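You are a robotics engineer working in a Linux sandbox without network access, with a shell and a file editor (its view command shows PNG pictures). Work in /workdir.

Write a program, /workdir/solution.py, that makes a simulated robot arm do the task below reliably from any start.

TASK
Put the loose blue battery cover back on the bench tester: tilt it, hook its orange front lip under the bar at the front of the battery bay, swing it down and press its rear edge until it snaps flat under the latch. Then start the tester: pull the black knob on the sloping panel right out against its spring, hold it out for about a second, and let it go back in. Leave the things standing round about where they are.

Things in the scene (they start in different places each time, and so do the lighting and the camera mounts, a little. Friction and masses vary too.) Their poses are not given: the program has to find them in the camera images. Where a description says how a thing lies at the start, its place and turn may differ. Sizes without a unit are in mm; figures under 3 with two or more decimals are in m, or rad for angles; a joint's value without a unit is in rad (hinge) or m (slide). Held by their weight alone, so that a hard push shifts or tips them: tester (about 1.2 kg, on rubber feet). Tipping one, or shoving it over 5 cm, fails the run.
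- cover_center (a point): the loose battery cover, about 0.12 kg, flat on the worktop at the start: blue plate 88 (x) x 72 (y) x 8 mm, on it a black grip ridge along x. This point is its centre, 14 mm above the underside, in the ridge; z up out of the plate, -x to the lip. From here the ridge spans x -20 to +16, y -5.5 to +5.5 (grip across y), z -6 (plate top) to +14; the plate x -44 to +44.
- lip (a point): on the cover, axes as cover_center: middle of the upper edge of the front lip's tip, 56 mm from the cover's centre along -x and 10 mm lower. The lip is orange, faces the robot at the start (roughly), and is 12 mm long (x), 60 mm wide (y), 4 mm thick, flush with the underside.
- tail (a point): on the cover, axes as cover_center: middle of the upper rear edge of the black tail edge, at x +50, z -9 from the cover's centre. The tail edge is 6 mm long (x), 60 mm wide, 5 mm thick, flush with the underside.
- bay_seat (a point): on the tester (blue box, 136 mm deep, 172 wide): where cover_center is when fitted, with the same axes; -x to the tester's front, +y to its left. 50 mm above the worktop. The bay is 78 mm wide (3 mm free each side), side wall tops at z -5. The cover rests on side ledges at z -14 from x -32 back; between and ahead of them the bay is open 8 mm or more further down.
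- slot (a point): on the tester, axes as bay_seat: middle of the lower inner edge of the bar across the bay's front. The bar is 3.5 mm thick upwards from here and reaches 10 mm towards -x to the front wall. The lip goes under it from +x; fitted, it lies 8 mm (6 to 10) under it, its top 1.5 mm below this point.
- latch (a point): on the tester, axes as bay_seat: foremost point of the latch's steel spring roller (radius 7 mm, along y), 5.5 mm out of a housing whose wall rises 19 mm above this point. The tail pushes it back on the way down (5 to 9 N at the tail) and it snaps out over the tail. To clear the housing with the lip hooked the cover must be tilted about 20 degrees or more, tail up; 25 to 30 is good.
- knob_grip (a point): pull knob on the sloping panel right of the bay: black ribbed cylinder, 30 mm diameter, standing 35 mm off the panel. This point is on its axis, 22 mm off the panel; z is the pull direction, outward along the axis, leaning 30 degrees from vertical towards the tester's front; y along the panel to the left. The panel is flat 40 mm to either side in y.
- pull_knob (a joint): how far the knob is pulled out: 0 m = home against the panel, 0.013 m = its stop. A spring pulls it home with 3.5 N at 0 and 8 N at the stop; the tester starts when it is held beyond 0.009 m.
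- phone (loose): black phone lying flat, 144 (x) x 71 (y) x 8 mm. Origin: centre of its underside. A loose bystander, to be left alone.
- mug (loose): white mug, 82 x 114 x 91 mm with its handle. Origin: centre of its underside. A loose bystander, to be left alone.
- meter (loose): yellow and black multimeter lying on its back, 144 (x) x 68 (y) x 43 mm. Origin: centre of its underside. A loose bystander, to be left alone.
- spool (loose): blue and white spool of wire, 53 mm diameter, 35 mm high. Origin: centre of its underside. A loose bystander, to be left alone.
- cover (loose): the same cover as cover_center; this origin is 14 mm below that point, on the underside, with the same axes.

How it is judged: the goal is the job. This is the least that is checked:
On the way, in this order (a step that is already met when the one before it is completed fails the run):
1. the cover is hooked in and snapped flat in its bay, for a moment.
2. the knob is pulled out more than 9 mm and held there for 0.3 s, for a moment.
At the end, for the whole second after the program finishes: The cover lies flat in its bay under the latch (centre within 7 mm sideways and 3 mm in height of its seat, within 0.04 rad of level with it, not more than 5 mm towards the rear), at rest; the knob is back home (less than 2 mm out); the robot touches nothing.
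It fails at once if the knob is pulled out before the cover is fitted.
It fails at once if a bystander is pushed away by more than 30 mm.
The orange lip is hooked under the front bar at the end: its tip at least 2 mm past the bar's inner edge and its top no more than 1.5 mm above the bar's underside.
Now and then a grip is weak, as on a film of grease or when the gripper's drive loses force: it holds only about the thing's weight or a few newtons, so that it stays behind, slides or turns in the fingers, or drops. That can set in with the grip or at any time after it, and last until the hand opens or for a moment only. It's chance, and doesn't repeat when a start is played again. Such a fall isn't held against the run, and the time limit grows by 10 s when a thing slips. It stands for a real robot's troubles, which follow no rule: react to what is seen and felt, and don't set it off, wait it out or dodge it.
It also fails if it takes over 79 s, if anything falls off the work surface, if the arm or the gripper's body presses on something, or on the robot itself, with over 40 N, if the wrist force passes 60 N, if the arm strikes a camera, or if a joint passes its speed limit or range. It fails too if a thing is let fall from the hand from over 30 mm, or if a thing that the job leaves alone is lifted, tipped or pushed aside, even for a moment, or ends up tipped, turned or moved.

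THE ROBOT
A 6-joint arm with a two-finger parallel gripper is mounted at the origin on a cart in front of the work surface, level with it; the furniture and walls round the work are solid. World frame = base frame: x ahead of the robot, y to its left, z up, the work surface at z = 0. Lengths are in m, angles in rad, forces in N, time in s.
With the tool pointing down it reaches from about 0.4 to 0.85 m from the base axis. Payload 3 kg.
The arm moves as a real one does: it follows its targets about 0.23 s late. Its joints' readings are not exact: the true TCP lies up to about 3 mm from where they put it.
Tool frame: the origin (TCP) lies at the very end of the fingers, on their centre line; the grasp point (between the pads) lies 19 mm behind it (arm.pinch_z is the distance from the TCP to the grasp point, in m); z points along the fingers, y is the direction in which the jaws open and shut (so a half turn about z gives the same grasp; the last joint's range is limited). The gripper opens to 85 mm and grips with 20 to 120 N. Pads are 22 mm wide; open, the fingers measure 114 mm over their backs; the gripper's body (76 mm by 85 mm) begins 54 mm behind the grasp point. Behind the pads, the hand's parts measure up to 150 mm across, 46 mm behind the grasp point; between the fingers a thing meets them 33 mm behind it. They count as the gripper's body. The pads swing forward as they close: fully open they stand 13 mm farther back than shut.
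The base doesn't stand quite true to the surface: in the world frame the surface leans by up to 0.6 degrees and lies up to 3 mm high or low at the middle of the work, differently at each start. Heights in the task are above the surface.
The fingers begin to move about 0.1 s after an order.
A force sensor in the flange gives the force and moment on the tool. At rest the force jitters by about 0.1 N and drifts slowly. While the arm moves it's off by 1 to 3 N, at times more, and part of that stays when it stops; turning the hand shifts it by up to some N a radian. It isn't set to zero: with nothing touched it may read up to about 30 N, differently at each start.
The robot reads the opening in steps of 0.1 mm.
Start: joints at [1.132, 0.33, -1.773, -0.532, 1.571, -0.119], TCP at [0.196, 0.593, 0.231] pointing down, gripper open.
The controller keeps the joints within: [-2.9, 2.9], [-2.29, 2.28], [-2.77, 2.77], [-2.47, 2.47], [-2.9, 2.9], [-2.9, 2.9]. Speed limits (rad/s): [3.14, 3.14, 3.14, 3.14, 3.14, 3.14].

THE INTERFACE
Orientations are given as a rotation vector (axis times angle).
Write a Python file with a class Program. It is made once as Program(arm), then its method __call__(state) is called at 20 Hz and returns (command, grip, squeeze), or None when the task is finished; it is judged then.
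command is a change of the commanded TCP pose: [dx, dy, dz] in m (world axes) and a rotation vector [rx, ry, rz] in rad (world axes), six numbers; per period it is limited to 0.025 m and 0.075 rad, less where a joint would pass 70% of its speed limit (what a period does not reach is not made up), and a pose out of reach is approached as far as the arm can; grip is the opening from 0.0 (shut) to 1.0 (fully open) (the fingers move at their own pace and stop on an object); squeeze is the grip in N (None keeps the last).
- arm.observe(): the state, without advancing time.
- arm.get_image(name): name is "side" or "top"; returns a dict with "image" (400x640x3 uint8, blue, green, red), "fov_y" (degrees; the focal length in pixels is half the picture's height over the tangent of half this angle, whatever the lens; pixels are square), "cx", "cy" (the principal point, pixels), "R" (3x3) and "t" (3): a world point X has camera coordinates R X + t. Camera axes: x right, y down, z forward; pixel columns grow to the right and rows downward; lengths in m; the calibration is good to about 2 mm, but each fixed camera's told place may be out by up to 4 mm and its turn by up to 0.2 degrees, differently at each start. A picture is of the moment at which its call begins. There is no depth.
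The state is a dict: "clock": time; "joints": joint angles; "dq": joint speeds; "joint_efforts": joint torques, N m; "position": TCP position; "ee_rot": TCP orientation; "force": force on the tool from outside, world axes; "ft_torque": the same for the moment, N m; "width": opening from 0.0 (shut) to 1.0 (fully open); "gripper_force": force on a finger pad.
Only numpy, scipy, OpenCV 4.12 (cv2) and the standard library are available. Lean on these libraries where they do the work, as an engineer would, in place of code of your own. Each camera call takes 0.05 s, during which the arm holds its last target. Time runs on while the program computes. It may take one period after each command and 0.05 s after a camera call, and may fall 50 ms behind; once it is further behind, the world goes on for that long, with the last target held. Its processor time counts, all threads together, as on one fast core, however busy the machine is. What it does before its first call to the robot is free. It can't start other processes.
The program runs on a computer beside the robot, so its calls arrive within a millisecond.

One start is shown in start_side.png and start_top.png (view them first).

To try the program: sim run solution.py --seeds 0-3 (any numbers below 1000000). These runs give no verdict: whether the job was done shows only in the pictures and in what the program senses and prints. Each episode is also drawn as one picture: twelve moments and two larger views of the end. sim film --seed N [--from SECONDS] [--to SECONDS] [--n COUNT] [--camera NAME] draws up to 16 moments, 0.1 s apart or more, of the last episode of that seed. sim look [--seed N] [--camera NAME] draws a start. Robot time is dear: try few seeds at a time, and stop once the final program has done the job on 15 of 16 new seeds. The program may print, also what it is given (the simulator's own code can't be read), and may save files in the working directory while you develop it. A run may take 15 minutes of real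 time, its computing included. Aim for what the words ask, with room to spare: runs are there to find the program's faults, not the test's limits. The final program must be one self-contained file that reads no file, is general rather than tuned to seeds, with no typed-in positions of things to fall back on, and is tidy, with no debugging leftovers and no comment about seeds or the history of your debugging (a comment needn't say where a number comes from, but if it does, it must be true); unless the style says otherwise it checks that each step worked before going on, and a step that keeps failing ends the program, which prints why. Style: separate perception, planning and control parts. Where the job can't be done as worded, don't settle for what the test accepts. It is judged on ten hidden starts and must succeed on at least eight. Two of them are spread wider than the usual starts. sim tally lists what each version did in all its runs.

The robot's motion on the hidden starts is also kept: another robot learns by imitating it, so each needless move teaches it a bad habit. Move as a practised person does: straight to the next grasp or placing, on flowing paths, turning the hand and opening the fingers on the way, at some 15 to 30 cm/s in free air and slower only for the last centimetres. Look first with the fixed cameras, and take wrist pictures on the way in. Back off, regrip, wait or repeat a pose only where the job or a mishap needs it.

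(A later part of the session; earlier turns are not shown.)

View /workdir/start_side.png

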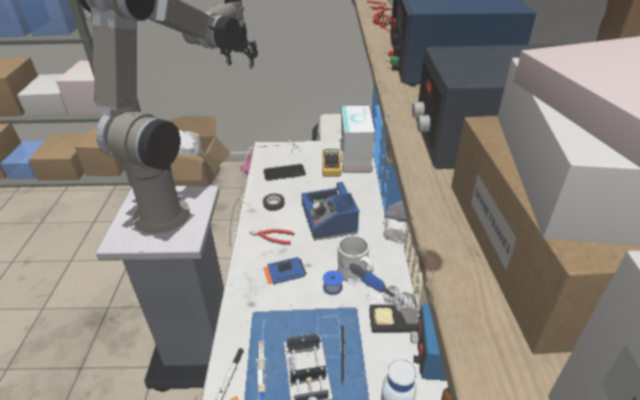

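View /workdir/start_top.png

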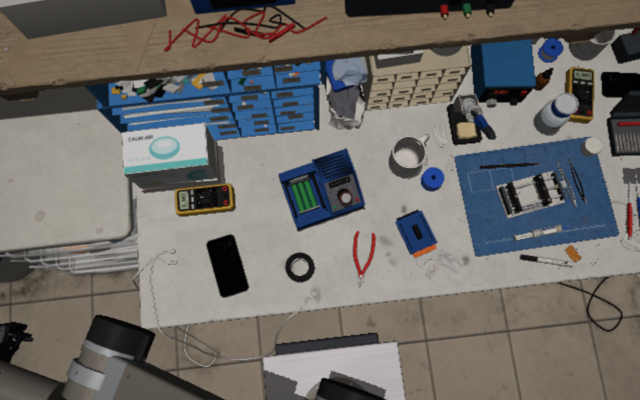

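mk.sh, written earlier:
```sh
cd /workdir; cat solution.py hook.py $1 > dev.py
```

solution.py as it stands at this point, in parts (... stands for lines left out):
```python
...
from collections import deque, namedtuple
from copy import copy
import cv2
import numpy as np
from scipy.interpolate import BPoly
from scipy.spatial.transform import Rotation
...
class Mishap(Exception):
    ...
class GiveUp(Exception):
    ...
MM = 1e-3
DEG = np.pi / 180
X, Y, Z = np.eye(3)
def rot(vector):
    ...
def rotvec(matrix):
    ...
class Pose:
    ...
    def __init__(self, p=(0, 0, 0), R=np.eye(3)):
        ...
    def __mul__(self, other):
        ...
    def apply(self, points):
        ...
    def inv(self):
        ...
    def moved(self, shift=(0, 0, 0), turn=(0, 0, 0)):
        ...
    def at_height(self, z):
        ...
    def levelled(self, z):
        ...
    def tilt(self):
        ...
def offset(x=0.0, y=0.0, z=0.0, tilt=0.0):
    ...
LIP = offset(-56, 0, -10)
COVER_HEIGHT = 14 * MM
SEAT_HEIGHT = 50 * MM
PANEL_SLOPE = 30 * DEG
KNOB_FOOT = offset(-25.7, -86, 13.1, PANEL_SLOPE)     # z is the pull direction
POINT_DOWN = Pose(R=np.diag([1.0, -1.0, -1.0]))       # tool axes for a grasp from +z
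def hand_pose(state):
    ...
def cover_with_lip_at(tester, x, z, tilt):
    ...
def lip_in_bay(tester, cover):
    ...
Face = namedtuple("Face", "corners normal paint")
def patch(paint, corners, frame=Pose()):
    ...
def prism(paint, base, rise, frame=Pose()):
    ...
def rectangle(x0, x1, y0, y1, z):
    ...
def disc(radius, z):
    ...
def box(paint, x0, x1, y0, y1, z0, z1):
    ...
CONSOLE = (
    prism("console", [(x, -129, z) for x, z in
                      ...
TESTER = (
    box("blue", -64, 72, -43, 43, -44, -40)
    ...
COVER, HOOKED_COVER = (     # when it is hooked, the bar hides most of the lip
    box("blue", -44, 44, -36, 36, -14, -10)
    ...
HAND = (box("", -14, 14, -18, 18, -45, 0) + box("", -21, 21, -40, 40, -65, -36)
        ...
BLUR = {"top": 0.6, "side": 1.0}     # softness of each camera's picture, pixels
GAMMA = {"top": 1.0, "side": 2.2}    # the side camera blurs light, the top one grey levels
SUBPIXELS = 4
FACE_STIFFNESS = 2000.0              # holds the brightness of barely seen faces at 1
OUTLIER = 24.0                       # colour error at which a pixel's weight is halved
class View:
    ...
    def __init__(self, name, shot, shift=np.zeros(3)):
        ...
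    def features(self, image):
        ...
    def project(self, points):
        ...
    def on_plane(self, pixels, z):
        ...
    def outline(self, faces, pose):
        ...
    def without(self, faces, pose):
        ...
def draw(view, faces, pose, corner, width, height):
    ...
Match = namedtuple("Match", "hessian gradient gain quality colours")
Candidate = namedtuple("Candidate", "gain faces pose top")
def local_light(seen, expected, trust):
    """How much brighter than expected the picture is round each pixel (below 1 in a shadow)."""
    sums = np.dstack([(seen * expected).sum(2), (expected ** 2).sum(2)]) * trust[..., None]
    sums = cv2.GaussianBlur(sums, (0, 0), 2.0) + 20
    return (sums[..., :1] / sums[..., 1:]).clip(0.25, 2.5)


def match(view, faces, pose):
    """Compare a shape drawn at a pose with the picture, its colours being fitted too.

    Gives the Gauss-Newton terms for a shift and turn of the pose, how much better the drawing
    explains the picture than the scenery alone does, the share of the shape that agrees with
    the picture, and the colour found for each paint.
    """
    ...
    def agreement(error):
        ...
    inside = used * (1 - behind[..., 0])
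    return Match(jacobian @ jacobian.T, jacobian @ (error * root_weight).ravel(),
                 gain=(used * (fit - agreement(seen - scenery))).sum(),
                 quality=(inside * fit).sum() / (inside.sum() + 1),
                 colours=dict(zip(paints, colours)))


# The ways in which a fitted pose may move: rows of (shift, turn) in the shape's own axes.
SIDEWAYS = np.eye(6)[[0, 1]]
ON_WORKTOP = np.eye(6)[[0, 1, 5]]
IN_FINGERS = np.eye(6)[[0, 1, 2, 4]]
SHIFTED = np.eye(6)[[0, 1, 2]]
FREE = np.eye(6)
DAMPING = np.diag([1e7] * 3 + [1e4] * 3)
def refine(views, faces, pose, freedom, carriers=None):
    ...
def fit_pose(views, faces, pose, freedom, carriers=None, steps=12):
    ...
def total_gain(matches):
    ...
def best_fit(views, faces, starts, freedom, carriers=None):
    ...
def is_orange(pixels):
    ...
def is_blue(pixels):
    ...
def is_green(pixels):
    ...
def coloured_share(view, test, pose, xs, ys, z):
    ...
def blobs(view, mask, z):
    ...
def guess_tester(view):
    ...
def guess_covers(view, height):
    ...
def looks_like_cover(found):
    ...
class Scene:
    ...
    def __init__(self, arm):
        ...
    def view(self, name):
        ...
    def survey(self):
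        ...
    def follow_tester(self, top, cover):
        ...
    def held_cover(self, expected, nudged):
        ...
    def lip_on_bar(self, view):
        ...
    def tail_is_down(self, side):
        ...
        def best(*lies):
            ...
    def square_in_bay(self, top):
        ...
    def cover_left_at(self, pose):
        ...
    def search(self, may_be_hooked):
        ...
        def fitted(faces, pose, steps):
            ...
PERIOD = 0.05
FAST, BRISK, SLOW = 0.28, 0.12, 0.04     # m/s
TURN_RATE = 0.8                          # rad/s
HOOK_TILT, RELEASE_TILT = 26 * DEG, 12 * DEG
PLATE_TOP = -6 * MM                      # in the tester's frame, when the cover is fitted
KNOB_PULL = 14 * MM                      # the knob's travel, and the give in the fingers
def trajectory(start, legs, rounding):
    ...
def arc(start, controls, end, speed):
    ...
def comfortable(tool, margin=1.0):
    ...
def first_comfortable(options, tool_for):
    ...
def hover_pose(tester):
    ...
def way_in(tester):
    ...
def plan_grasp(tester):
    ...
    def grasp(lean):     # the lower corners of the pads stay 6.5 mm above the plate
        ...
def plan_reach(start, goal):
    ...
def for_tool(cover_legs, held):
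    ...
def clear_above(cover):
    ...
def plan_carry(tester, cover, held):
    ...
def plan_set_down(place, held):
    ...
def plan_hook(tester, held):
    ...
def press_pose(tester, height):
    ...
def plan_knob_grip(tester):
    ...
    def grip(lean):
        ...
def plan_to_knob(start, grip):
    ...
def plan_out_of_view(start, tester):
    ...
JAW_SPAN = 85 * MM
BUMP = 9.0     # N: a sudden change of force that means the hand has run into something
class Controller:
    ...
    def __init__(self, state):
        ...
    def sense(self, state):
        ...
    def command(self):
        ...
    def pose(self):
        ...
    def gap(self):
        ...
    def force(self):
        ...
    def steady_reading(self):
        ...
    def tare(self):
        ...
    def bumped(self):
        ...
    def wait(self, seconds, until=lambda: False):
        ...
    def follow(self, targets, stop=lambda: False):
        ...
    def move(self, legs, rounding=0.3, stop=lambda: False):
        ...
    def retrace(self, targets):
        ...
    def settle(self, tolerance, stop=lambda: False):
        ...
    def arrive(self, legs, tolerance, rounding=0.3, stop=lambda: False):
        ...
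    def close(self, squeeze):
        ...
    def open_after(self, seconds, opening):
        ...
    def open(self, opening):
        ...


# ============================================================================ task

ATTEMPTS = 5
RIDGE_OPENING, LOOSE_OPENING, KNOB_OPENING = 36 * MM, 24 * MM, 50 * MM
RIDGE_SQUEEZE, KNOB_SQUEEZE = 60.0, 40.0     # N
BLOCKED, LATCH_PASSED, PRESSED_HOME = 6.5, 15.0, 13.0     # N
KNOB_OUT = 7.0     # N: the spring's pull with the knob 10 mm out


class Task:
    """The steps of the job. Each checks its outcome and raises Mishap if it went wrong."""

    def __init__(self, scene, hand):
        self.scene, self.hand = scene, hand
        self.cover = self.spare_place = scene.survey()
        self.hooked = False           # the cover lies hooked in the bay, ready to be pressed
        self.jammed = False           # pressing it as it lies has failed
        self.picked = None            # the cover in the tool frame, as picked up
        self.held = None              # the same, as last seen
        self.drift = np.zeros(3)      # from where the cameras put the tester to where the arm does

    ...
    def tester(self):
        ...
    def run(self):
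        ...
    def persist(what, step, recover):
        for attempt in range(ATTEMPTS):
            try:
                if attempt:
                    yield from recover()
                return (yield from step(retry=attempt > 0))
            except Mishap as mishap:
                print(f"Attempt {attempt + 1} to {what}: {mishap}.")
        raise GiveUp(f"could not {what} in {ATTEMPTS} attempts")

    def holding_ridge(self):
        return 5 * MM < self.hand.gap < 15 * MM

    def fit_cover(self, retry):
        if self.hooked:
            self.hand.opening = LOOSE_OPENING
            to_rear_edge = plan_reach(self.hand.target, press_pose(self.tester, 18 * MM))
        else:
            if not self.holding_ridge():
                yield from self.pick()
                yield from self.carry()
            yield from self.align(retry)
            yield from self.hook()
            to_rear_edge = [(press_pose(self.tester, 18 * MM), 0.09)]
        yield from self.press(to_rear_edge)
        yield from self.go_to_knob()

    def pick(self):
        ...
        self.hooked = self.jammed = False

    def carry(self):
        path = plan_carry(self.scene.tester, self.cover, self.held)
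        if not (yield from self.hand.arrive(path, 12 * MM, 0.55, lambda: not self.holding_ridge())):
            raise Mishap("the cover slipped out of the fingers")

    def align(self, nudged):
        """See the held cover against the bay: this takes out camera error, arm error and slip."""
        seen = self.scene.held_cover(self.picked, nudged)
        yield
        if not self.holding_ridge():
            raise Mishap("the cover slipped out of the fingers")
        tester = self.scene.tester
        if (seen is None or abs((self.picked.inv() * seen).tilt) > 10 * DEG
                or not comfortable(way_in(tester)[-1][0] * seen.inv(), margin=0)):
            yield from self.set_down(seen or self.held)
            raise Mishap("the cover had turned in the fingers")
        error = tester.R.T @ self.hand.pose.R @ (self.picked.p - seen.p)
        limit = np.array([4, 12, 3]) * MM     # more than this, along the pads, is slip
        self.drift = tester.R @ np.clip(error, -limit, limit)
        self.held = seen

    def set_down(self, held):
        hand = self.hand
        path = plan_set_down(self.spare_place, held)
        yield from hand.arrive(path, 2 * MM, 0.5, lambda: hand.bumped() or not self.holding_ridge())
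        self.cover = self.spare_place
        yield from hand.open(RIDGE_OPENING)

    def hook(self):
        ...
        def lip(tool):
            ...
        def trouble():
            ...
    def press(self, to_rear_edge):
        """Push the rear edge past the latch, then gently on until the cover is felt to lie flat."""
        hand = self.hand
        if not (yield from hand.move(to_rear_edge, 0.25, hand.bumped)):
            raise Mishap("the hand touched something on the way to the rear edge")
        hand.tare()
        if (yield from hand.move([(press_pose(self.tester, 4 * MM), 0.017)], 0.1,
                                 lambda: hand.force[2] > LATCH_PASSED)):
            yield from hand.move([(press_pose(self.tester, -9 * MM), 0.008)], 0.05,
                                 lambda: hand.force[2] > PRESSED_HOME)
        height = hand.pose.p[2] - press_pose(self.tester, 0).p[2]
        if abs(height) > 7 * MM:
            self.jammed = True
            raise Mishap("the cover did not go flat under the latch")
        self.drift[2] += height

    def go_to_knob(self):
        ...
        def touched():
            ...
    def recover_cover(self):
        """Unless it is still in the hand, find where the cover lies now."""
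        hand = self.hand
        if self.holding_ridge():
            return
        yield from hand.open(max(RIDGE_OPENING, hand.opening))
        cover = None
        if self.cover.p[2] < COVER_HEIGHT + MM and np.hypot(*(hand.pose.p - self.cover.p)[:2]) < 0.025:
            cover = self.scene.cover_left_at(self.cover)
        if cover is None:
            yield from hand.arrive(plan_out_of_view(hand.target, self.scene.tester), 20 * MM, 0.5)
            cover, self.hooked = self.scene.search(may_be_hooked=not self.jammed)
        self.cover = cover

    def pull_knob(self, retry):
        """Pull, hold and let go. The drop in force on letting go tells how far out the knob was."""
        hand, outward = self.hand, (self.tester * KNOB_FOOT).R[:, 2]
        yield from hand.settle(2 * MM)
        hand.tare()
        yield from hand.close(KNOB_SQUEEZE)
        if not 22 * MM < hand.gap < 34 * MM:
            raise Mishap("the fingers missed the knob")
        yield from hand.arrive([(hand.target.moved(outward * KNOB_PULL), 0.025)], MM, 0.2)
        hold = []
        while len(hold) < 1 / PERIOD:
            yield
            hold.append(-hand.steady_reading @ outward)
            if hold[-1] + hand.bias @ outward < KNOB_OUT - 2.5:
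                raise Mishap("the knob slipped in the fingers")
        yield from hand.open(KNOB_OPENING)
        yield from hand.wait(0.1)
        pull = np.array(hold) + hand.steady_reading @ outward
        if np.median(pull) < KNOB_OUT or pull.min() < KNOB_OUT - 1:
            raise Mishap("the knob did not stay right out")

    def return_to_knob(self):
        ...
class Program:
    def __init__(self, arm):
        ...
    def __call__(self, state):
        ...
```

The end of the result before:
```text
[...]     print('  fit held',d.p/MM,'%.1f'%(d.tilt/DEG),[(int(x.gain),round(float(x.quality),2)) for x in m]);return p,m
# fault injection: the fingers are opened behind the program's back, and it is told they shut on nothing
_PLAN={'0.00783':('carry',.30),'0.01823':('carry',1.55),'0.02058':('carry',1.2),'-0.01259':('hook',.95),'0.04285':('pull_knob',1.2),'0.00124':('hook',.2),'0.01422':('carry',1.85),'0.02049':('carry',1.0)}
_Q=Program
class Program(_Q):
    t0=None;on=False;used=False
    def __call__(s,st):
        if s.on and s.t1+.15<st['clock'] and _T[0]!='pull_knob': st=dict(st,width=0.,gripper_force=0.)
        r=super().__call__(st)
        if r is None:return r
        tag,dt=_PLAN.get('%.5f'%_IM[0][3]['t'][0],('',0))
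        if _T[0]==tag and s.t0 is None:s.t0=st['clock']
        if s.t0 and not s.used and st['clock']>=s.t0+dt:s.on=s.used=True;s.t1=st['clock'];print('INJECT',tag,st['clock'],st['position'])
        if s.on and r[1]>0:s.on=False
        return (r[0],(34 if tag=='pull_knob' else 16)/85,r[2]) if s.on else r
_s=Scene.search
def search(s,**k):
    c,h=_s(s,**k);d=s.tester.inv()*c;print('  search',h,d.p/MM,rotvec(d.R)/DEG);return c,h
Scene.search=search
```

```bash
cd /workdir; sed -n 345,770p solution.py
```

```bash
cd /workdir; awk 'length>100{print FILENAME":"FNR": "length}' p1.py p2.py; sim tally
```

```text
def best_fit(views, faces, starts, freedom, carriers=None):
    """Fit from whichever of several starting poses does best in a short trial."""
    trials = [fit_pose(views, faces, start, freedom, carriers, steps=2) for start in starts]
    pose, _ = max(trials, key=lambda trial: total_gain(trial[1]))
    return fit_pose(views, faces, pose, freedom, carriers)


def is_orange(pixels):
    b, g, r = np.moveaxis(pixels.astype(np.int16), -1, 0)
    return (r - b > 40) & (r > 1.15 * g) & (g > b + 8) & (r > 1.5 * b)


def is_blue(pixels):
    return pixels[..., 0].astype(np.int16) - pixels[..., 2] > 20


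def is_green(pixels):
    b, g, r = np.moveaxis(pixels.astype(np.int16), -1, 0)
    return g - np.maximum(b, r) > 15


def coloured_share(view, test, pose, xs, ys, z):
    """The share of the unhidden points of a grid (mm, in a pose's frame) that pass a test."""
    points = pose.apply(np.array([(x, y, z) for x in xs for y in ys]) * MM)
    u, v = np.round(view.project(points)).astype(int).clip(0, view.size - 1).T
    visible = view.hidden[v, u] == 0
    return np.sum(test(view.image[v, u]) & visible) / max(1, visible.sum())


def blobs(view, mask, z):
    """Centre, length and width, and heading of each blob of a mask, taken to lie at height z."""
    joined = cv2.morphologyEx(mask.astype(np.uint8), cv2.MORPH_CLOSE, np.ones((5, 5)))
    count, labels = cv2.connectedComponents(joined)
    rows, columns = np.nonzero(mask)
    points, labels = view.on_plane(np.c_[columns, rows], z), labels[rows, columns]
    for label in range(1, count):
        blob = points[labels == label]
        if len(blob) > 20:
            spread, axes = np.linalg.eigh(np.cov(blob[:, :2].T))
            yield blob.mean(0), np.sqrt(12 * abs(spread[::-1])), np.arctan2(*axes[::-1, 1])


def guess_tester(view):
    """A rough pose of the tester from its green batteries, or None."""
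    found = [(np.abs(size - [70 * MM, 46 * MM]).sum(), centre, heading) for centre, size, heading
             in blobs(view, is_green(view.image), SEAT_HEIGHT - 26 * MM)]
    misfit, centre, heading = min(found, key=lambda f: f[0], default=(np.inf, 0, 0))
    if misfit > 35 * MM:
        return None
    return Pose(centre, rot(np.arctan(np.tan(heading)) * Z)) * offset(-7, 0, 26)


def guess_covers(view, height):
    """Rough poses of a level cover at a height, best first.

    They come from orange strips with blue beside them and, in case the lip is hidden, from
    blue patches of the plate's size, the lip taken to face the robot.
    """
    found = []
    for centre, size, heading in blobs(view, is_orange(view.image), height - 10 * MM):
        for yaw in (heading + np.pi / 2, heading - np.pi / 2):
            pose = Pose(centre, rot(yaw * Z)) * offset(50, 0, 10)
            blue = coloured_share(view, is_blue, pose, (-35, -15, 15, 35), (-20, 20), -6)
            found.append((blue - 15 * np.abs(size - [60 * MM, 12 * MM]).sum(), pose))
    for centre, size, heading in blobs(view, is_blue(view.image), height - 6 * MM):
        pose = Pose(centre + 6 * MM * Z, rot(np.arctan(np.tan(heading)) * Z))
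        found.append((0.7 - 15 * np.abs(size - [90 * MM, 76 * MM]).sum(), pose))
    return [pose for score, pose in sorted(found, key=lambda f: -f[0]) if score > 0.2]


def looks_like_cover(found):
    """Whether a match is good and found blue for the plate (the first feature is blue - red)."""
    return found.quality > 0.35 and found.gain > 40 and found.colours["blue"][0] > 10


class Scene:
    """What the two fixed cameras know. Each is shifted so that they agree on the tester."""

    def __init__(self, arm):
        self.arm = arm
        self.shifts = {"top": np.zeros(3), "side": np.zeros(3)}
        self.backdrops = {}
        self.tester = None

    def view(self, name):
        """A new picture with the hand masked out, and the hand's pose at that moment."""
        hand = hand_pose(self.arm.observe())
        view = View(name, self.arm.get_image(name), self.shifts[name])
        view.backdrop = self.backdrops.get(name)
        return view.without(HAND, hand), hand

    def survey(self):
        """Find the tester and the loose cover, and keep the pictures as backdrops."""
        (top, _), (side, _) = self.view("top"), self.view("side")
        tester, covers = guess_tester(top), guess_covers(top, COVER_HEIGHT)
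        if tester is None or not covers:
            raise GiveUp("cannot see the " + ("tester" if tester is None else "cover"))
        tester, _ = fit_pose([top], TESTER, tester, ON_WORKTOP)
        cover, _ = fit_pose([top], COVER, covers[0], ON_WORKTOP)
        disagreement = fit_pose([side], TESTER, tester, SIDEWAYS)[0].p - tester.p
        for view, shift in ((top, np.zeros(3)), (side, disagreement)):
            mask = cv2.dilate(view.outline(COVER, cover.moved(shift)), np.ones((7, 7)))
            mask &= 1 - view.outline(TESTER, tester.moved(shift))
            worktop = np.median(view.image[cv2.dilate(mask, np.ones((9, 9))) > mask], axis=0)
            self.backdrops[view.name] = np.where(mask[..., None], worktop, view.image)
        shift = disagreement * [0.5, 0.3, 0]     # the side camera confuses y with height
        self.shifts = {"top": shift, "side": shift - disagreement}
        self.tester = tester.moved(shift)
        return cover.moved(shift)

    def follow_tester(self, top, cover):
        """Take note if the tester has been nudged."""
        view = top.without(COVER, cover)
        view.backdrop = None
        tester, _ = fit_pose([view], TESTER, self.tester, ON_WORKTOP)
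        if np.linalg.norm(tester.p - self.tester.p) > 1.5 * MM:
            self.tester = tester

    def held_cover(self, expected, nudged):
        """The cover's pose in the tool frame as seen over the bay, or None."""
        (top, top_hand), (side, side_hand) = self.view("top"), self.view("side")
        if nudged:
            self.follow_tester(top, top_hand * expected)
        views, hands = [top, side], [top_hand, side_hand]
        slips = (Pose(), offset(z=-8), offset(tilt=-14 * DEG), offset(tilt=14 * DEG))
        held, matches = best_fit(views, COVER, [expected * s for s in slips], IN_FINGERS, hands)
        if not looks_like_cover(matches[1]):
            return None
        if abs((expected.inv() * held).tilt) < 3.5 * DEG:     # within what the pictures can tell
            held, _ = fit_pose(views, COVER, Pose(held.p, expected.R), SHIFTED, hands)
        # Barring a slip, the height is about as well known from the pick as from the pictures.
        rise = (expected.inv() * held).p[2] / MM
        return held * offset(z=-np.clip(rise / 2, -1.5, 1.5))

    def lip_on_bar(self, view):
        return coloured_share(view, is_orange, self.tester, (-56, -53), range(-24, 25, 4), -3) > 0.4

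    def tail_is_down(self, side):
        """Whether a side view shows the cover in the bay on or under the latch, lip not on the bar."""
        side = side.without(CONSOLE, self.tester)

        def best(*lies):
            return max(match(side, HOOKED_COVER, cover_with_lip_at(self.tester, x, z, tilt * DEG)).gain
                       for x, z, tilt in lies)

        down, on_housing = best((-57, -10, 0), (-57.5, -14, 9.5)), best((-47, -18, 21), (-40, -18, 22))
        return down > on_housing and not self.lip_on_bar(side)

    def square_in_bay(self, top):
        """Whether a top view shows the cover between the bay's walls, its lip under the bar."""
        cover, (found,) = fit_pose([top], HOOKED_COVER, self.tester * offset(-3), SIDEWAYS, steps=6)
        x, y, _ = self.tester.inv().apply(cover.p) / MM
        return (looks_like_cover(found) and found.quality > 0.65 and -9 < x < 2 and abs(y) < 4.5
                and not self.lip_on_bar(top))

    def cover_left_at(self, pose):
        """The cover's pose if the side camera shows it lying on the worktop close to a pose."""
        side, _ = self.view("side")
        side.backdrop = None
        if self.tester.inv().apply(pose.p)[1] > 0:
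            side = side.without(TESTER, self.tester)
        cover, (found,) = fit_pose([side], COVER, pose, ON_WORKTOP)
        there = looks_like_cover(found) and found.quality > 0.6 and found.colours["orange"][0] < -30
        return cover if there and np.linalg.norm(cover.p - pose.p) < 12 * MM else None

    def search(self, may_be_hooked):
        """Find the cover wherever it has come to rest: its pose, and whether it is hooked in."""
        (top, _), (side, _) = self.view("top"), self.view("side")
        self.follow_tester(top, self.tester)
        if may_be_hooked and self.square_in_bay(top) and self.tail_is_down(side):
            return cover_with_lip_at(self.tester, -57, -14, 9 * DEG), True
        past_console, past_tester = (side.without(s, self.tester) for s in (CONSOLE, TESTER))

        def fitted(faces, pose, steps):
            _, y, z = self.tester.inv().apply(pose.p) / MM
            other = side if y < -40 else past_tester if y > 45 and z < -10 else past_console
            pose, matches = fit_pose([top, other], faces, pose, FREE, steps=steps)
            return Candidate(total_gain(matches), faces, pose, matches[0])

        pivot = offset(-50, 0, -10)
        starts = [(HOOKED_COVER, cover_with_lip_at(self.tester, x, z, tilt * DEG) * offset(y=y))
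                  for x, z, tilt in ((-56, -13, 10), (-49, -17, 20)) for y in (-5, 0, 5)]
        for height in np.arange(COVER_HEIGHT, 0.12, 0.016):
            for guess in guess_covers(top, height)[:2]:
                starts += [(COVER, guess * pivot * Pose(R=rot([roll, -tilt, 0])) * pivot.inv())
                           for tilt in (-0.4, 0, 0.4) for roll in (-0.4, 0, 0.4)]
        trials = sorted((fitted(faces, pose, 1) for faces, pose in starts), key=lambda c: -c.gain)
        best = max((fitted(c.faces, c.pose, 20) for c in trials[:5]), key=lambda c: c.gain)
        if not looks_like_cover(best.top):
            raise GiveUp("cannot find the cover lying ridge up")
        cover = best.pose
        if cover.p[2] < COVER_HEIGHT + 7 * MM and cover.R[2, 2] > np.cos(7 * DEG):
            cover = fit_pose([top], COVER, cover.levelled(COVER_HEIGHT), ON_WORKTOP)[0]
        return cover, False


# ======================================================================== planning
# A path is a list of legs: (pose of the tool, speed on the way there).

PERIOD = 0.05
FAST, BRISK, SLOW = 0.28, 0.12, 0.04     # m/s
TURN_RATE = 0.8                          # rad/s
HOOK_TILT, RELEASE_TILT = 26 * DEG, 12 * DEG
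PLATE_TOP = -6 * MM                      # in the tester's frame, when the cover is fitted
KNOB_PULL = 14 * MM                      # the knob's travel, and the give in the fingers


def trajectory(start, legs, rounding):
    """Targets, one per period, along a path whose corners are rounded over some seconds."""
    poses = [start] + [pose for pose, _ in legs]
    knots = np.array([np.r_[p.p, rotvec(p.R @ start.R.T)] for p in poses])
    steps = np.diff(knots, axis=0)
    spans = np.maximum(np.linalg.norm(steps[:, :3], axis=1) / [speed for _, speed in legs],
                       np.linalg.norm(steps[:, 3:], axis=1) / TURN_RATE)
    times = np.r_[0, np.cumsum(spans + 1e-6)]
    window = np.hanning(round(rounding / PERIOD) + 2)[1:-1]
    margin = (len(window) - 1) * PERIOD
    ticks = np.arange(PERIOD - margin, times[-1] + margin + PERIOD, PERIOD)
    samples = np.array([np.convolve(np.interp(ticks, times, k), window / window.sum(), "valid")
                        for k in knots.T]).T
    return [Pose(s[:3], rot(s[3:]) @ start.R) for s in samples]


def arc(start, controls, end, speed):
    """Legs along a Bezier curve, the hand having turned by the time it nears the end."""
    along = np.linspace(0, 1, 21)[1:]
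    points = BPoly(np.array([start.p, *controls, end.p])[:, None], [0, 1])(along)
    turn = rotvec(end.R @ start.R.T)
    return [(Pose(p, rot(turn * min(1, 1.2 * u)) @ start.R), speed) for p, u in zip(points, along)]


def comfortable(tool, margin=1.0):
    """Whether the arm reaches a tool pose clear of its joint limits and of its own base."""
    upper_arm, forearm, wrist_link, tool_length = 0.362, 0.315, 0.232, 0.227
    shoulder_height, sidestep = 0.276, 0.074
    axis = tool.R[:, 2]
    wrist = tool.p - tool_length * axis
    bearing = np.arctan2(wrist[1], wrist[0]) - np.arcsin(sidestep / np.hypot(*wrist[:2]))
    outward = np.array([np.cos(bearing), np.sin(bearing), 0])
    lean = np.arctan2(axis @ outward, -axis[2])
    out = wrist @ outward - wrist_link * np.cos(lean)
    up = wrist[2] - wrist_link * np.sin(lean) - shoulder_height
    span = np.hypot(out, up)
    elbow = np.arccos((span ** 2 - upper_arm ** 2 - forearm ** 2) / (2 * upper_arm * forearm))
    shoulder = np.arctan2(out, up) - np.arcsin(forearm * np.sin(elbow) / span)
    wrist_bend = shoulder + elbow + lean - np.pi / 2
    return (out > 0.15 + 0.015 * margin and elbow < 2.74 - 0.06 * margin
            and wrist_bend < 2.43 - 0.13 * margin)


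def first_comfortable(options, tool_for):
    return next((option for option in options if comfortable(tool_for(option))), options[-1])


def hover_pose(tester):
    """The tilted cover above the bay: higher than the knob, and clear in the side picture."""
    return cover_with_lip_at(tester, -30, 64, HOOK_TILT)


def way_in(tester):
    """The cover's path from the hover: lip down behind the bar, then forward under it."""
    return [(cover_with_lip_at(tester, x, z, HOOK_TILT), speed) for x, z, speed in
            ((-32, 48, 0.09), (-38, 8, 0.11), (-42.5, -12.5, 0.04), (-48, -14, 0.025),
             (-54, -14.5, 0.025))]


def plan_grasp(tester):
    """The tool in the cover's frame: leaning back as far as the arm needs to hook the lip."""
    def grasp(lean):     # the lower corners of the pads stay 6.5 mm above the plate
        return offset(-4, 0, 0.5 + 11 * np.sin(lean), -lean) * POINT_DOWN
    hooked, _ = way_in(tester)[-1]
    return grasp(first_comfortable(np.arange(3, 20) * DEG, lambda lean: hooked * grasp(lean)))


def plan_reach(start, goal):
    """To the goal, arriving along the fingers; from afar, in a curve round the base."""
    near = goal * offset(z=-45)
    arrival = [(goal * offset(z=-12), BRISK), (goal, SLOW)]
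    distance = np.hypot(*(start.p - near.p)[:2])
    if distance < 0.03:
        return [(goal * offset(z=-22), BRISK)] + arrival
    above = near.p + Z * min(0.19, 0.08 + 0.3 * distance)
    middle = (start.p + near.p)[:2] / 2
    middle *= max(1, 0.5 / np.hypot(*middle))
    return arc(start, [[*middle, max(start.p[2], above[2]) - 0.02], above], near, FAST) + arrival


def for_tool(cover_legs, held):
    return [(pose * held.inv(), speed) for pose, speed in cover_legs]


def clear_above(cover):
    """The cover lifted over the tester and over the things that stand round it."""
    return cover.at_height(max(0.135, cover.p[2] + 0.03))


def plan_carry(tester, cover, held):
    """Lift the cover clear, or unhook it, and bring it tilted over the bay."""
    if lip_in_bay(tester, cover):
        x, _, z = (tester.inv() * cover * LIP).p / MM
        legs = [(cover_with_lip_at(tester, max(x, -55), z, HOOK_TILT), 0.02),
                (way_in(tester)[2][0], SLOW), (hover_pose(tester), BRISK)]
    else:
        legs = [(cover.moved(Z * 0.015), 0.08), (clear_above(cover), 0.2), (hover_pose(tester), 0.22)]
    return for_tool(legs, held)


def plan_set_down(place, held):
    """From over the bay back to a place on the worktop."""
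    return for_tool([(clear_above(place), 0.2), (place.moved(Z * 0.02), 0.15),
                     (place.moved(Z * 0.003), 0.025)], held)


def plan_hook(tester, held):
    """Hook the lip, then swing the tail down to just above the latch roller.

    While the wrist swings the arm trails some 3 mm low and forward, so the lip is aimed high.
    """
    swing = [(cover_with_lip_at(tester, x, z, tilt), 0.013) for x, z, tilt in
             ((-52.5, -11, 21 * DEG), (-54, -10.5, RELEASE_TILT))]
    return for_tool(way_in(tester) + swing, held)


def press_pose(tester, height):
    """The fingertips over the cover's rear edge, at a height above the fitted plate."""
    return (tester * offset(27) * POINT_DOWN).moved(Z * (PLATE_TOP + height))


def plan_knob_grip(tester):
    """The tool on the knob, as nearly along its axis as the arm allows."""
    def grip(lean):
        return tester * KNOB_FOOT * offset(z=23, tilt=lean - PANEL_SLOPE) * offset(z=-12) * POINT_DOWN
    return grip(first_comfortable(np.arange(24, -1, -2) * DEG, grip))


def plan_to_knob(start, grip):
    """Up out of the bay, over the console's edge and down on the knob."""
    near = grip * offset(z=-32)
    controls = [start.p + Z * 0.085, (grip * offset(z=-80)).p]
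    return arc(start, controls, near, 0.18) + [(grip * offset(z=-10), 0.1), (grip, SLOW)]


def plan_out_of_view(start, tester):
    """Up, and round to the left of both the tester and where the hand was."""
    bearing = max(np.arctan2(pose.p[1], pose.p[0]) for pose in (start, tester)) + 0.55
    aside = Pose([0.46 * np.cos(bearing), 0.46 * np.sin(bearing), 0.2], (tester * POINT_DOWN).R)
    up = start.moved(Z * max(0.01, 0.15 - start.p[2]))
    return [(up, 0.18), (aside, FAST)]


# ========================================================================= control

JAW_SPAN = 85 * MM
BUMP = 9.0     # N: a sudden change of force that means the hand has run into something


class Controller:
    """Keeps the commanded pose and grip. Its motions are generators: one step per period."""

    def __init__(self, state):
        self.state = state
        self.target = self.sent = hand_pose(state)
        self.opening, self.squeeze = JAW_SPAN, None
        self.opening_due = None     # (time, opening)
        self.readings = deque([state["force"]], maxlen=8)
        self.bias = state["force"]

    def sense(self, state):
        self.state = state
        self.readings.append(state["force"])
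        if self.opening_due and state["clock"] >= self.opening_due[0]:
            self.opening, self.opening_due = self.opening_due[1], None

    def command(self):
        shift, turn = self.target.p - self.sent.p, rotvec(self.target.R @ self.sent.R.T)
        share = 1 / max(1, np.linalg.norm(shift) / 0.024, np.linalg.norm(turn) / 0.07)
        self.sent = self.sent.moved(share * shift, share * turn)
        return share * np.r_[shift, turn], self.opening / JAW_SPAN, self.squeeze

    @property
    def pose(self):
        return hand_pose(self.state)

    @property
    def gap(self):
        return self.state["width"] * JAW_SPAN

    @property
    def force(self):
        return self.state["force"] - self.bias

    @property
    def steady_reading(self):
        return np.mean(list(self.readings)[-3:], axis=0)

    def tare(self):
        self.bias = self.steady_reading

    def bumped(self):
        return np.linalg.norm(self.readings[-1] - self.readings[0]) > BUMP

    def wait(self, seconds, until=lambda: False):
        for _ in range(round(seconds / PERIOD)):
            if until():
                return
            yield

    def follow(self, targets, stop=lambda: False):
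        """Send targets in turn. If the stop condition comes about, stay where the hand is: False."""
        for target in targets:
            if stop():
                self.target = self.pose
                return False
            self.target = target
            yield
        return True

    def move(self, legs, rounding=0.3, stop=lambda: False):
        return (yield from self.follow(trajectory(self.target, legs, rounding), stop))

    def retrace(self, targets):
        """Go back along a path from where the hand is."""
        here = np.argmin([np.linalg.norm(pose.p - self.pose.p) for pose in targets])
        yield from self.follow(targets[here::-1])

    def settle(self, tolerance, stop=lambda: False):
```

```text
p1.py:277: 102
p1.py:279: 103
p2.py:71: 103
p2.py:75: 103
p2.py:78: 103
p2.py:236: 102
p2.py:264: 102
p2.py:341: 101
p2.py:554: 103
version 1, grab.py: 12 runs, on seeds 0-11; peak wrist force 0 N, highest fall 0 mm, largest shift of a thing to be left alone 0 mm
version 2, exp1.py: 2 runs, on seeds 0,5; peak wrist force 28 N, highest fall 0 mm, largest shift of a thing to be left alone 0 mm
version 3, exp2.py: 2 runs, on seeds 0,5; peak wrist force 27 N, highest fall 0 mm, largest shift of a thing to be left alone 0 mm
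version 4, dev.py: 4 runs, on seeds 1-4; peak wrist force 32 N, highest fall 1 mm, largest shift of a thing to be left alone 0 mm
version 5, dev.py: 6 runs, on seeds 1,3,6-9; peak wrist force 15 N, highest fall 0 mm, largest shift of a thing to be left alone 0 mm
version 6, dev.py: 4 runs, on seeds 1,6-7,9; peak wrist force 32 N, highest fall 0 mm, largest shift of a thing to be left alone 0 mm
version 7, dev.py: 4 runs, on seeds 7,10-12; peak wrist force 15 N, highest fall 0 mm, largest shift of a thing to be left alone 0 mm
version 8, dev.py: 6 runs, on seeds 1-2,5-6,10-11; peak wrist force 48 N, highest fall 76 mm, largest shift of a thing to be left alone 0 mm
The program as it stands hasn't run.
```

```bash
cd /workdir; cp solution.py sol_before_tidy.py; cat > tidy.py <<'EOF'
s=open('solution.py').read()
def rep(a,b):
    global s
    assert s.count(a)==1,(s.count(a),a)
    s=s.replace(a,b)
# split match()
i=s.index('def match(view, faces, pose):'); j=s.index('# The ways in which a fitted pose may move')
s=s[:i]+'''def scenery_behind(view, window, seen, outside, used):
    """What a window would show without the shape: the backdrop, or its surroundings."""
    if view.backdrop is None:
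        around = np.dstack([seen, np.ones_like(outside)]) * outside[..., None]
        around = cv2.GaussianBlur(around, (0, 0), 1.5) + 1e-4 * around.mean((0, 1)) + 1e-9
        return around[..., :3] / around[..., 3:]
    scenery = view.features(view.backdrop[window])[0]
    return scenery * local_light(seen, scenery, outside * used)


def paint_in(faces, shares, wanted, weight):
    """Fit one colour to each paint and one brightness to each face; shadows may cross the blue.

    Gives the drawing, the light on it, and the colour of each paint.
    """
    paints = sorted({f.paint for f in faces})
    painted = np.array([[f.paint == p for p in paints] for f in faces], np.float32)
    own = shares[..., 1:].reshape(weight.size, -1)
    weighted = (own * weight.reshape(-1, 1)).T
    overlap, observed = weighted @ own, weighted @ wanted.reshape(-1, 3)
    brightness = np.ones(len(faces))
    for _ in range(3):
        mix = painted * brightness[:, None]
        normal = mix.T @ overlap @ mix + 0.1 * np.eye(len(paints))
        colours = np.linalg.solve(normal, mix.T @ observed)
        tints = painted @ colours
        normal = overlap * (tints @ tints.T) + FACE_STIFFNESS * np.eye(len(faces))
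        brightness = np.linalg.solve(normal, (observed * tints).sum(1) + FACE_STIFFNESS)
        brightness = brightness.clip(0.2, 2)
    drawing = (own @ (tints * brightness[:, None]).astype(np.float32)).reshape(wanted.shape)
    blue = (own @ painted[:, paints.index("blue")]).reshape(weight.shape)
    light = local_light(wanted, drawing, (blue > 0.85) * weight)
    light = 1 + (light - 1) * (blue[..., None] + 0.01) / (1.01 - shares[..., :1])
    return drawing, light, dict(zip(paints, colours))


def pose_jacobian(view, points, origin, corner, du, dv):
    """A drawing's change with shift and turn: its gradients times an affine image flow."""
    height, width, _ = du.shape
    du, dv = du.reshape(-1, 3), dv.reshape(-1, 3)
    grid = np.c_[np.mgrid[:height, :width][::-1].reshape(2, -1).T + corner, np.ones(len(du))]
    pixels = view.project(points)
    to_affine = np.linalg.pinv(np.c_[pixels, np.ones(len(pixels))])
    rows = []
    for twist in np.eye(6) * 1e-4:
        nudged = points + twist[:3] + np.cross(twist[3:], points - origin)
        flow = (grid @ (to_affine @ (view.project(nudged) - pixels) / 1e-4)).astype(np.float32)
        rows.append(-(du * flow[:, :1] + dv * flow[:, 1:]).ravel())
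    return np.array(rows)


def match(view, faces, pose):
    """Compare a shape drawn at a pose with the picture, its colours being fitted too.

    Gives the Gauss-Newton terms for a shift and turn of the pose, how much better the drawing
    explains the picture than the scenery alone does, the share of the shape that agrees with
    the picture, and the colour found for each paint.
    """
    points = pose.apply(np.vstack([f.corners for f in faces]))
    pixels = view.project(points)
    low = np.clip(pixels.min(0).astype(int) - 4, 0, view.size - 8)
    high = np.clip(pixels.max(0).astype(int) + 6, low + 8, view.size)
    window = np.s_[low[1]:high[1], low[0]:high[0]]
    shares, shown = draw(view, faces, pose, low, *(high - low))
    behind = shares[..., :1]
    visible = view.hidden[window] == 0
    used = cv2.dilate((behind < 0.5).astype(np.uint8), np.ones((7, 7))) * visible
    outside = ((behind[..., 0] > 0.96) & visible).astype(np.float32)
    seen, stretch = view.features(view.image[window])
    scenery = scenery_behind(view, window, seen, outside, used)

    def agreement(error):
        return 1 / (1 + (error ** 2).sum(2) * (stretch / OUTLIER) ** 2)

    wanted, weight = seen - behind * scenery, used * stretch ** 2
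    drawing, light, colours = paint_in(shown, shares, wanted, weight)
    error = wanted - light * drawing
    fit = agreement(error)
    root_weight = np.sqrt(weight * fit)[..., None]
    du, dv = [(light * g[..., :3] + g[..., 3:] * scenery) * root_weight
              for g in np.gradient(np.dstack([drawing, behind]), axis=(1, 0))]
    jacobian = pose_jacobian(view, points, pose.p, low, du, dv)
    inside = used * (1 - behind[..., 0])
    return Match(jacobian @ jacobian.T, jacobian @ (error * root_weight).ravel(),
                 gain=(used * (fit - agreement(seen - scenery))).sum(),
                 quality=(inside * fit).sum() / (inside.sum() + 1), colours=colours)


'''+s[j:]
rep('''"""Whether a side view shows the cover in the bay on or under the latch, lip not on the bar."""''','''"""Whether a side view shows the tail on or under the latch, and no lip on the bar."""''')
rep('''            return max(match(side, HOOKED_COVER, cover_with_lip_at(self.tester, x, z, tilt * DEG)).gain
                       for x, z, tilt in lies)

        down, on_housing = best((-57, -10, 0), (-57.5, -14, 9.5)), best((-47, -18, 21), (-40, -18, 22))
''','''            poses = [cover_with_lip_at(self.tester, x, z, tilt * DEG) for x, z, tilt in lies]
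            return max(match(side, HOOKED_COVER, pose).gain for pose in poses)

        down = best((-57, -10, 0), (-57.5, -14, 9.5))
        on_housing = best((-47, -18, 21), (-40, -18, 22))
''')
rep('''        legs = [(cover.moved(Z * 0.015), 0.08), (clear_above(cover), 0.2), (hover_pose(tester), 0.22)]
''','''        legs = [(cover.moved(Z * 0.015), 0.08), (clear_above(cover), 0.2),
                (hover_pose(tester), 0.22)]
''')
rep('''        return tester * KNOB_FOOT * offset(z=23, tilt=lean - PANEL_SLOPE) * offset(z=-12) * POINT_DOWN
''','''        between_pads = tester * KNOB_FOOT * offset(z=23, tilt=lean - PANEL_SLOPE)
        return between_pads * offset(z=-12) * POINT_DOWN
''')
rep('"""Send targets in turn. If the stop condition comes about, stay where the hand is: False."""','"""Send targets in turn. On the stop condition, stay where the hand is and give False."""')
rep('''        if self.cover.p[2] < COVER_HEIGHT + MM and np.hypot(*(hand.pose.p - self.cover.p)[:2]) < 0.025:
''','''        over_it = np.hypot(*(hand.pose.p - self.cover.p)[:2]) < 0.025
        if over_it and self.cover.p[2] < COVER_HEIGHT + MM:
''')
rep('''BLOCKED, LATCH_PASSED, PRESSED_HOME = 6.5, 15.0, 13.0     # N
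KNOB_OUT = 7.0     # N: the spring's pull with the knob 10 mm out
''','''BLOCKED = 6.5           # N: the cover has run into something while being hooked
LATCH_LIMIT = 15.0      # N: more than the latch can resist with
PRESSED_HOME = 13.0     # N: the cover lies on its ledges
KNOB_OUT = 7.0          # N: the spring's pull with the knob 10 mm out
''')
rep('> LATCH_PASSED','> LATCH_LIMIT')
rep('''                return (yield from step(retry=attempt > 0))''','''                return (yield from step())''')
rep('def fit_cover(self, retry):','def fit_cover(self):')
rep('yield from self.align(retry)','yield from self.align()')
rep('def align(self, nudged):','def align(self):')
rep('self.scene.held_cover(self.picked, nudged)','self.scene.held_cover(self.picked, self.disturbed)')
rep('def pull_knob(self, retry):','def pull_knob(self):')
rep('''        self.picked = None            # the cover''','''        self.disturbed = False        # a mishap may have nudged the tester
        self.picked = None            # the cover''')
rep('''        hand = self.hand
        if self.holding_ridge():
            return
''','''        hand, self.disturbed = self.hand, True
        if self.holding_ridge():
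            return
''')
open('solution.py','w').write(s)
EOF
python3 tidy.py; awk 'length>100{print FILENAME":"FNR": "length}' solution.py; rm -f p1.py.bak; mkdir -p old; mv p1.py p2.py old/; cat t10.py; sh mk.sh inj.py; sim run dev.py --seeds 6,3,0
```

```text
from rep import *
D=load();c=dict(D[0]['top'][0]);out=[]
for i,f in enumerate(sorted(glob.glob('pics/look_*'),key=os.path.getmtime)[-30:]):
    c['image']=cv2.imread(f);v=View('top',c);t=guess_tester(v);g=guess_covers(v,.014)
    if t is None or not g:print(i,'FAIL',t,g);continue
    t2,m=fit_pose([v],TESTER,t,ON_WORKTOP);c2,m2=fit_pose([v],COVER,g[0],ON_WORKTOP)
    print(100+i,t2.p*1e3,(t2.p-t.p)*1e3,'%.1f q%.2f'%(rotvec(t2.R@t.R.T)[2]/DEG,m[0].quality),c2.p*1e3,(c2.p-g[0].p)*1e3,'%.1f q%.2f'%(rotvec(c2.R@g[0].R.T)[2]/DEG,m2[0].quality),len(g),[int(p.p[1]*1e3) for p in g[1:]])
    out+=[over(v,[(TESTER,t2,(0,255,255))],t2.p-Y*.04,50,2),over(v,[(COVER,c2,(0,255,255))],c2.p,33,3)[[0]+list(range(198))+[197]][:,[0]+list(range(198))+[197]]]
cv2.imwrite('z.png',grid(out,10))
seed 6: ran (27.47 s, 0.77 s of it while the program computed)
  peaks (forces smoothed over 0.04 s; joint_speed as a share of its limit): {'wrist_N': 18.88, 'joint_speed': 0.48}
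  printed:
     pick 0.0-4.0 tester [557.35 -37.64  50.  ] -4 cover [515.38 169.38  14.  ] lean 3
      fit held [ 1.47  3.5  -0.06] 1.3 [(290, 0.96), (414, 0.93)]
     align 6.3-6.4 drift [-1.48 -3.52 -0.71]
    INJECT hook 7.3667 [ 0.56 -0.04  0.09]
     hook 6.4-7.6 Fmax [1.   1.09 1.14] Fmin [-0.34 -0.4  -0.92]
    Attempt 1 to fit the cover: the cover slipped out of the fingers.
      search False [ 4.13  0.27 13.45] [ -1.75 -21.29  -0.13]
     pick 9.8-13.3 tester [557.35 -37.64  50.  ] -4 cover [561.47 -37.82  63.46] lean 3
      fit held [-2.01  3.65 -0.49] -1.4 [(227, 0.96), (422, 0.93)]
     align 14.8-15.0 drift [ 1.86 -3.61  1.34]
     hook 15.0-18.4 Fmax [2.2  1.77 1.71] Fmin [-1.81 -0.96 -3.12]
     press 18.4-20.9 drift [ 1.86 -3.61  1.04]
     pull_knob 22.6-25.4 pull 9.2 (pre-tare 9.2)
    Done: the cover is fitted and the knob was pulled.
    key -0.01259
seed 3: ran (11.02 s, 0.97 s of it while the program computed)
  peaks (forces smoothed over 0.04 s; joint_speed as a share of its limit): {'wrist_N': 6.73, 'joint_speed': 0.34}
  printed:
     pick 0.0-4.7 tester [501.94  33.39  50.  ] 6 cover [ 410.09 -194.49   14.  ] lean 4
    INJECT carry 6.5 [ 0.47 -0.07  0.14]
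    Attempt 1 to fit the cover: the cover slipped out of the fingers.
      search False [ -6.82 -13.04  17.02] [-49.93  10.69  19.35]
     pick 8.7-8.7 tester [501.94  33.39  50.  ] 6 cover [496.57  19.69  67.02] lean 4
    Giving up: the cover lies so that the hand cannot take it.
    key 0.01422
seed 0: ran (23.57 s, 0.07 s of it while the program computed)
  peaks (forces smoothed over 0.04 s; joint_speed as a share of its limit): {'wrist_N': 17.83, 'joint_speed': 0.57}
  printed:
     pick 0.0-4.9 tester [538.16  84.69  50.  ] -14 cover [ 420.08 -243.48   14.  ] lean 3
    INJECT carry 5.9167 [ 0.41 -0.24  0.09]
    Attempt 1 to fit the cover: the cover slipped out of the fingers.
     pick 6.4-8.3 tester [538.16  84.69  50.  ] -14 cover [ 421.14 -233.44   14.  ] lean 3
      fit held [-3.04  3.35 -0.49] 1.3 [(245, 0.95), (264, 0.92)]
     align 11.1-11.3 drift [ 2.51 -3.41  1.49]
     hook 11.3-14.5 Fmax [1.69 1.22 1.44] Fmin [-0.51 -0.91 -0.87]
     press 14.5-16.8 drift [ 2.51 -3.41  2.6 ]
     pull_knob 18.5-21.5 pull 8.4 (pre-tare 8.7)
    Done: the cover is fitted and the knob was pulled.
    key 0.02049
seed 0 drawn, picture: /workdir/pics/film_43_0.png
seed 3 drawn, picture: /workdir/pics/film_43_3.png
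seed 6 drawn, picture: /workdir/pics/film_43_6.png
3 run
```

View /workdir/pics/film_43_3.png

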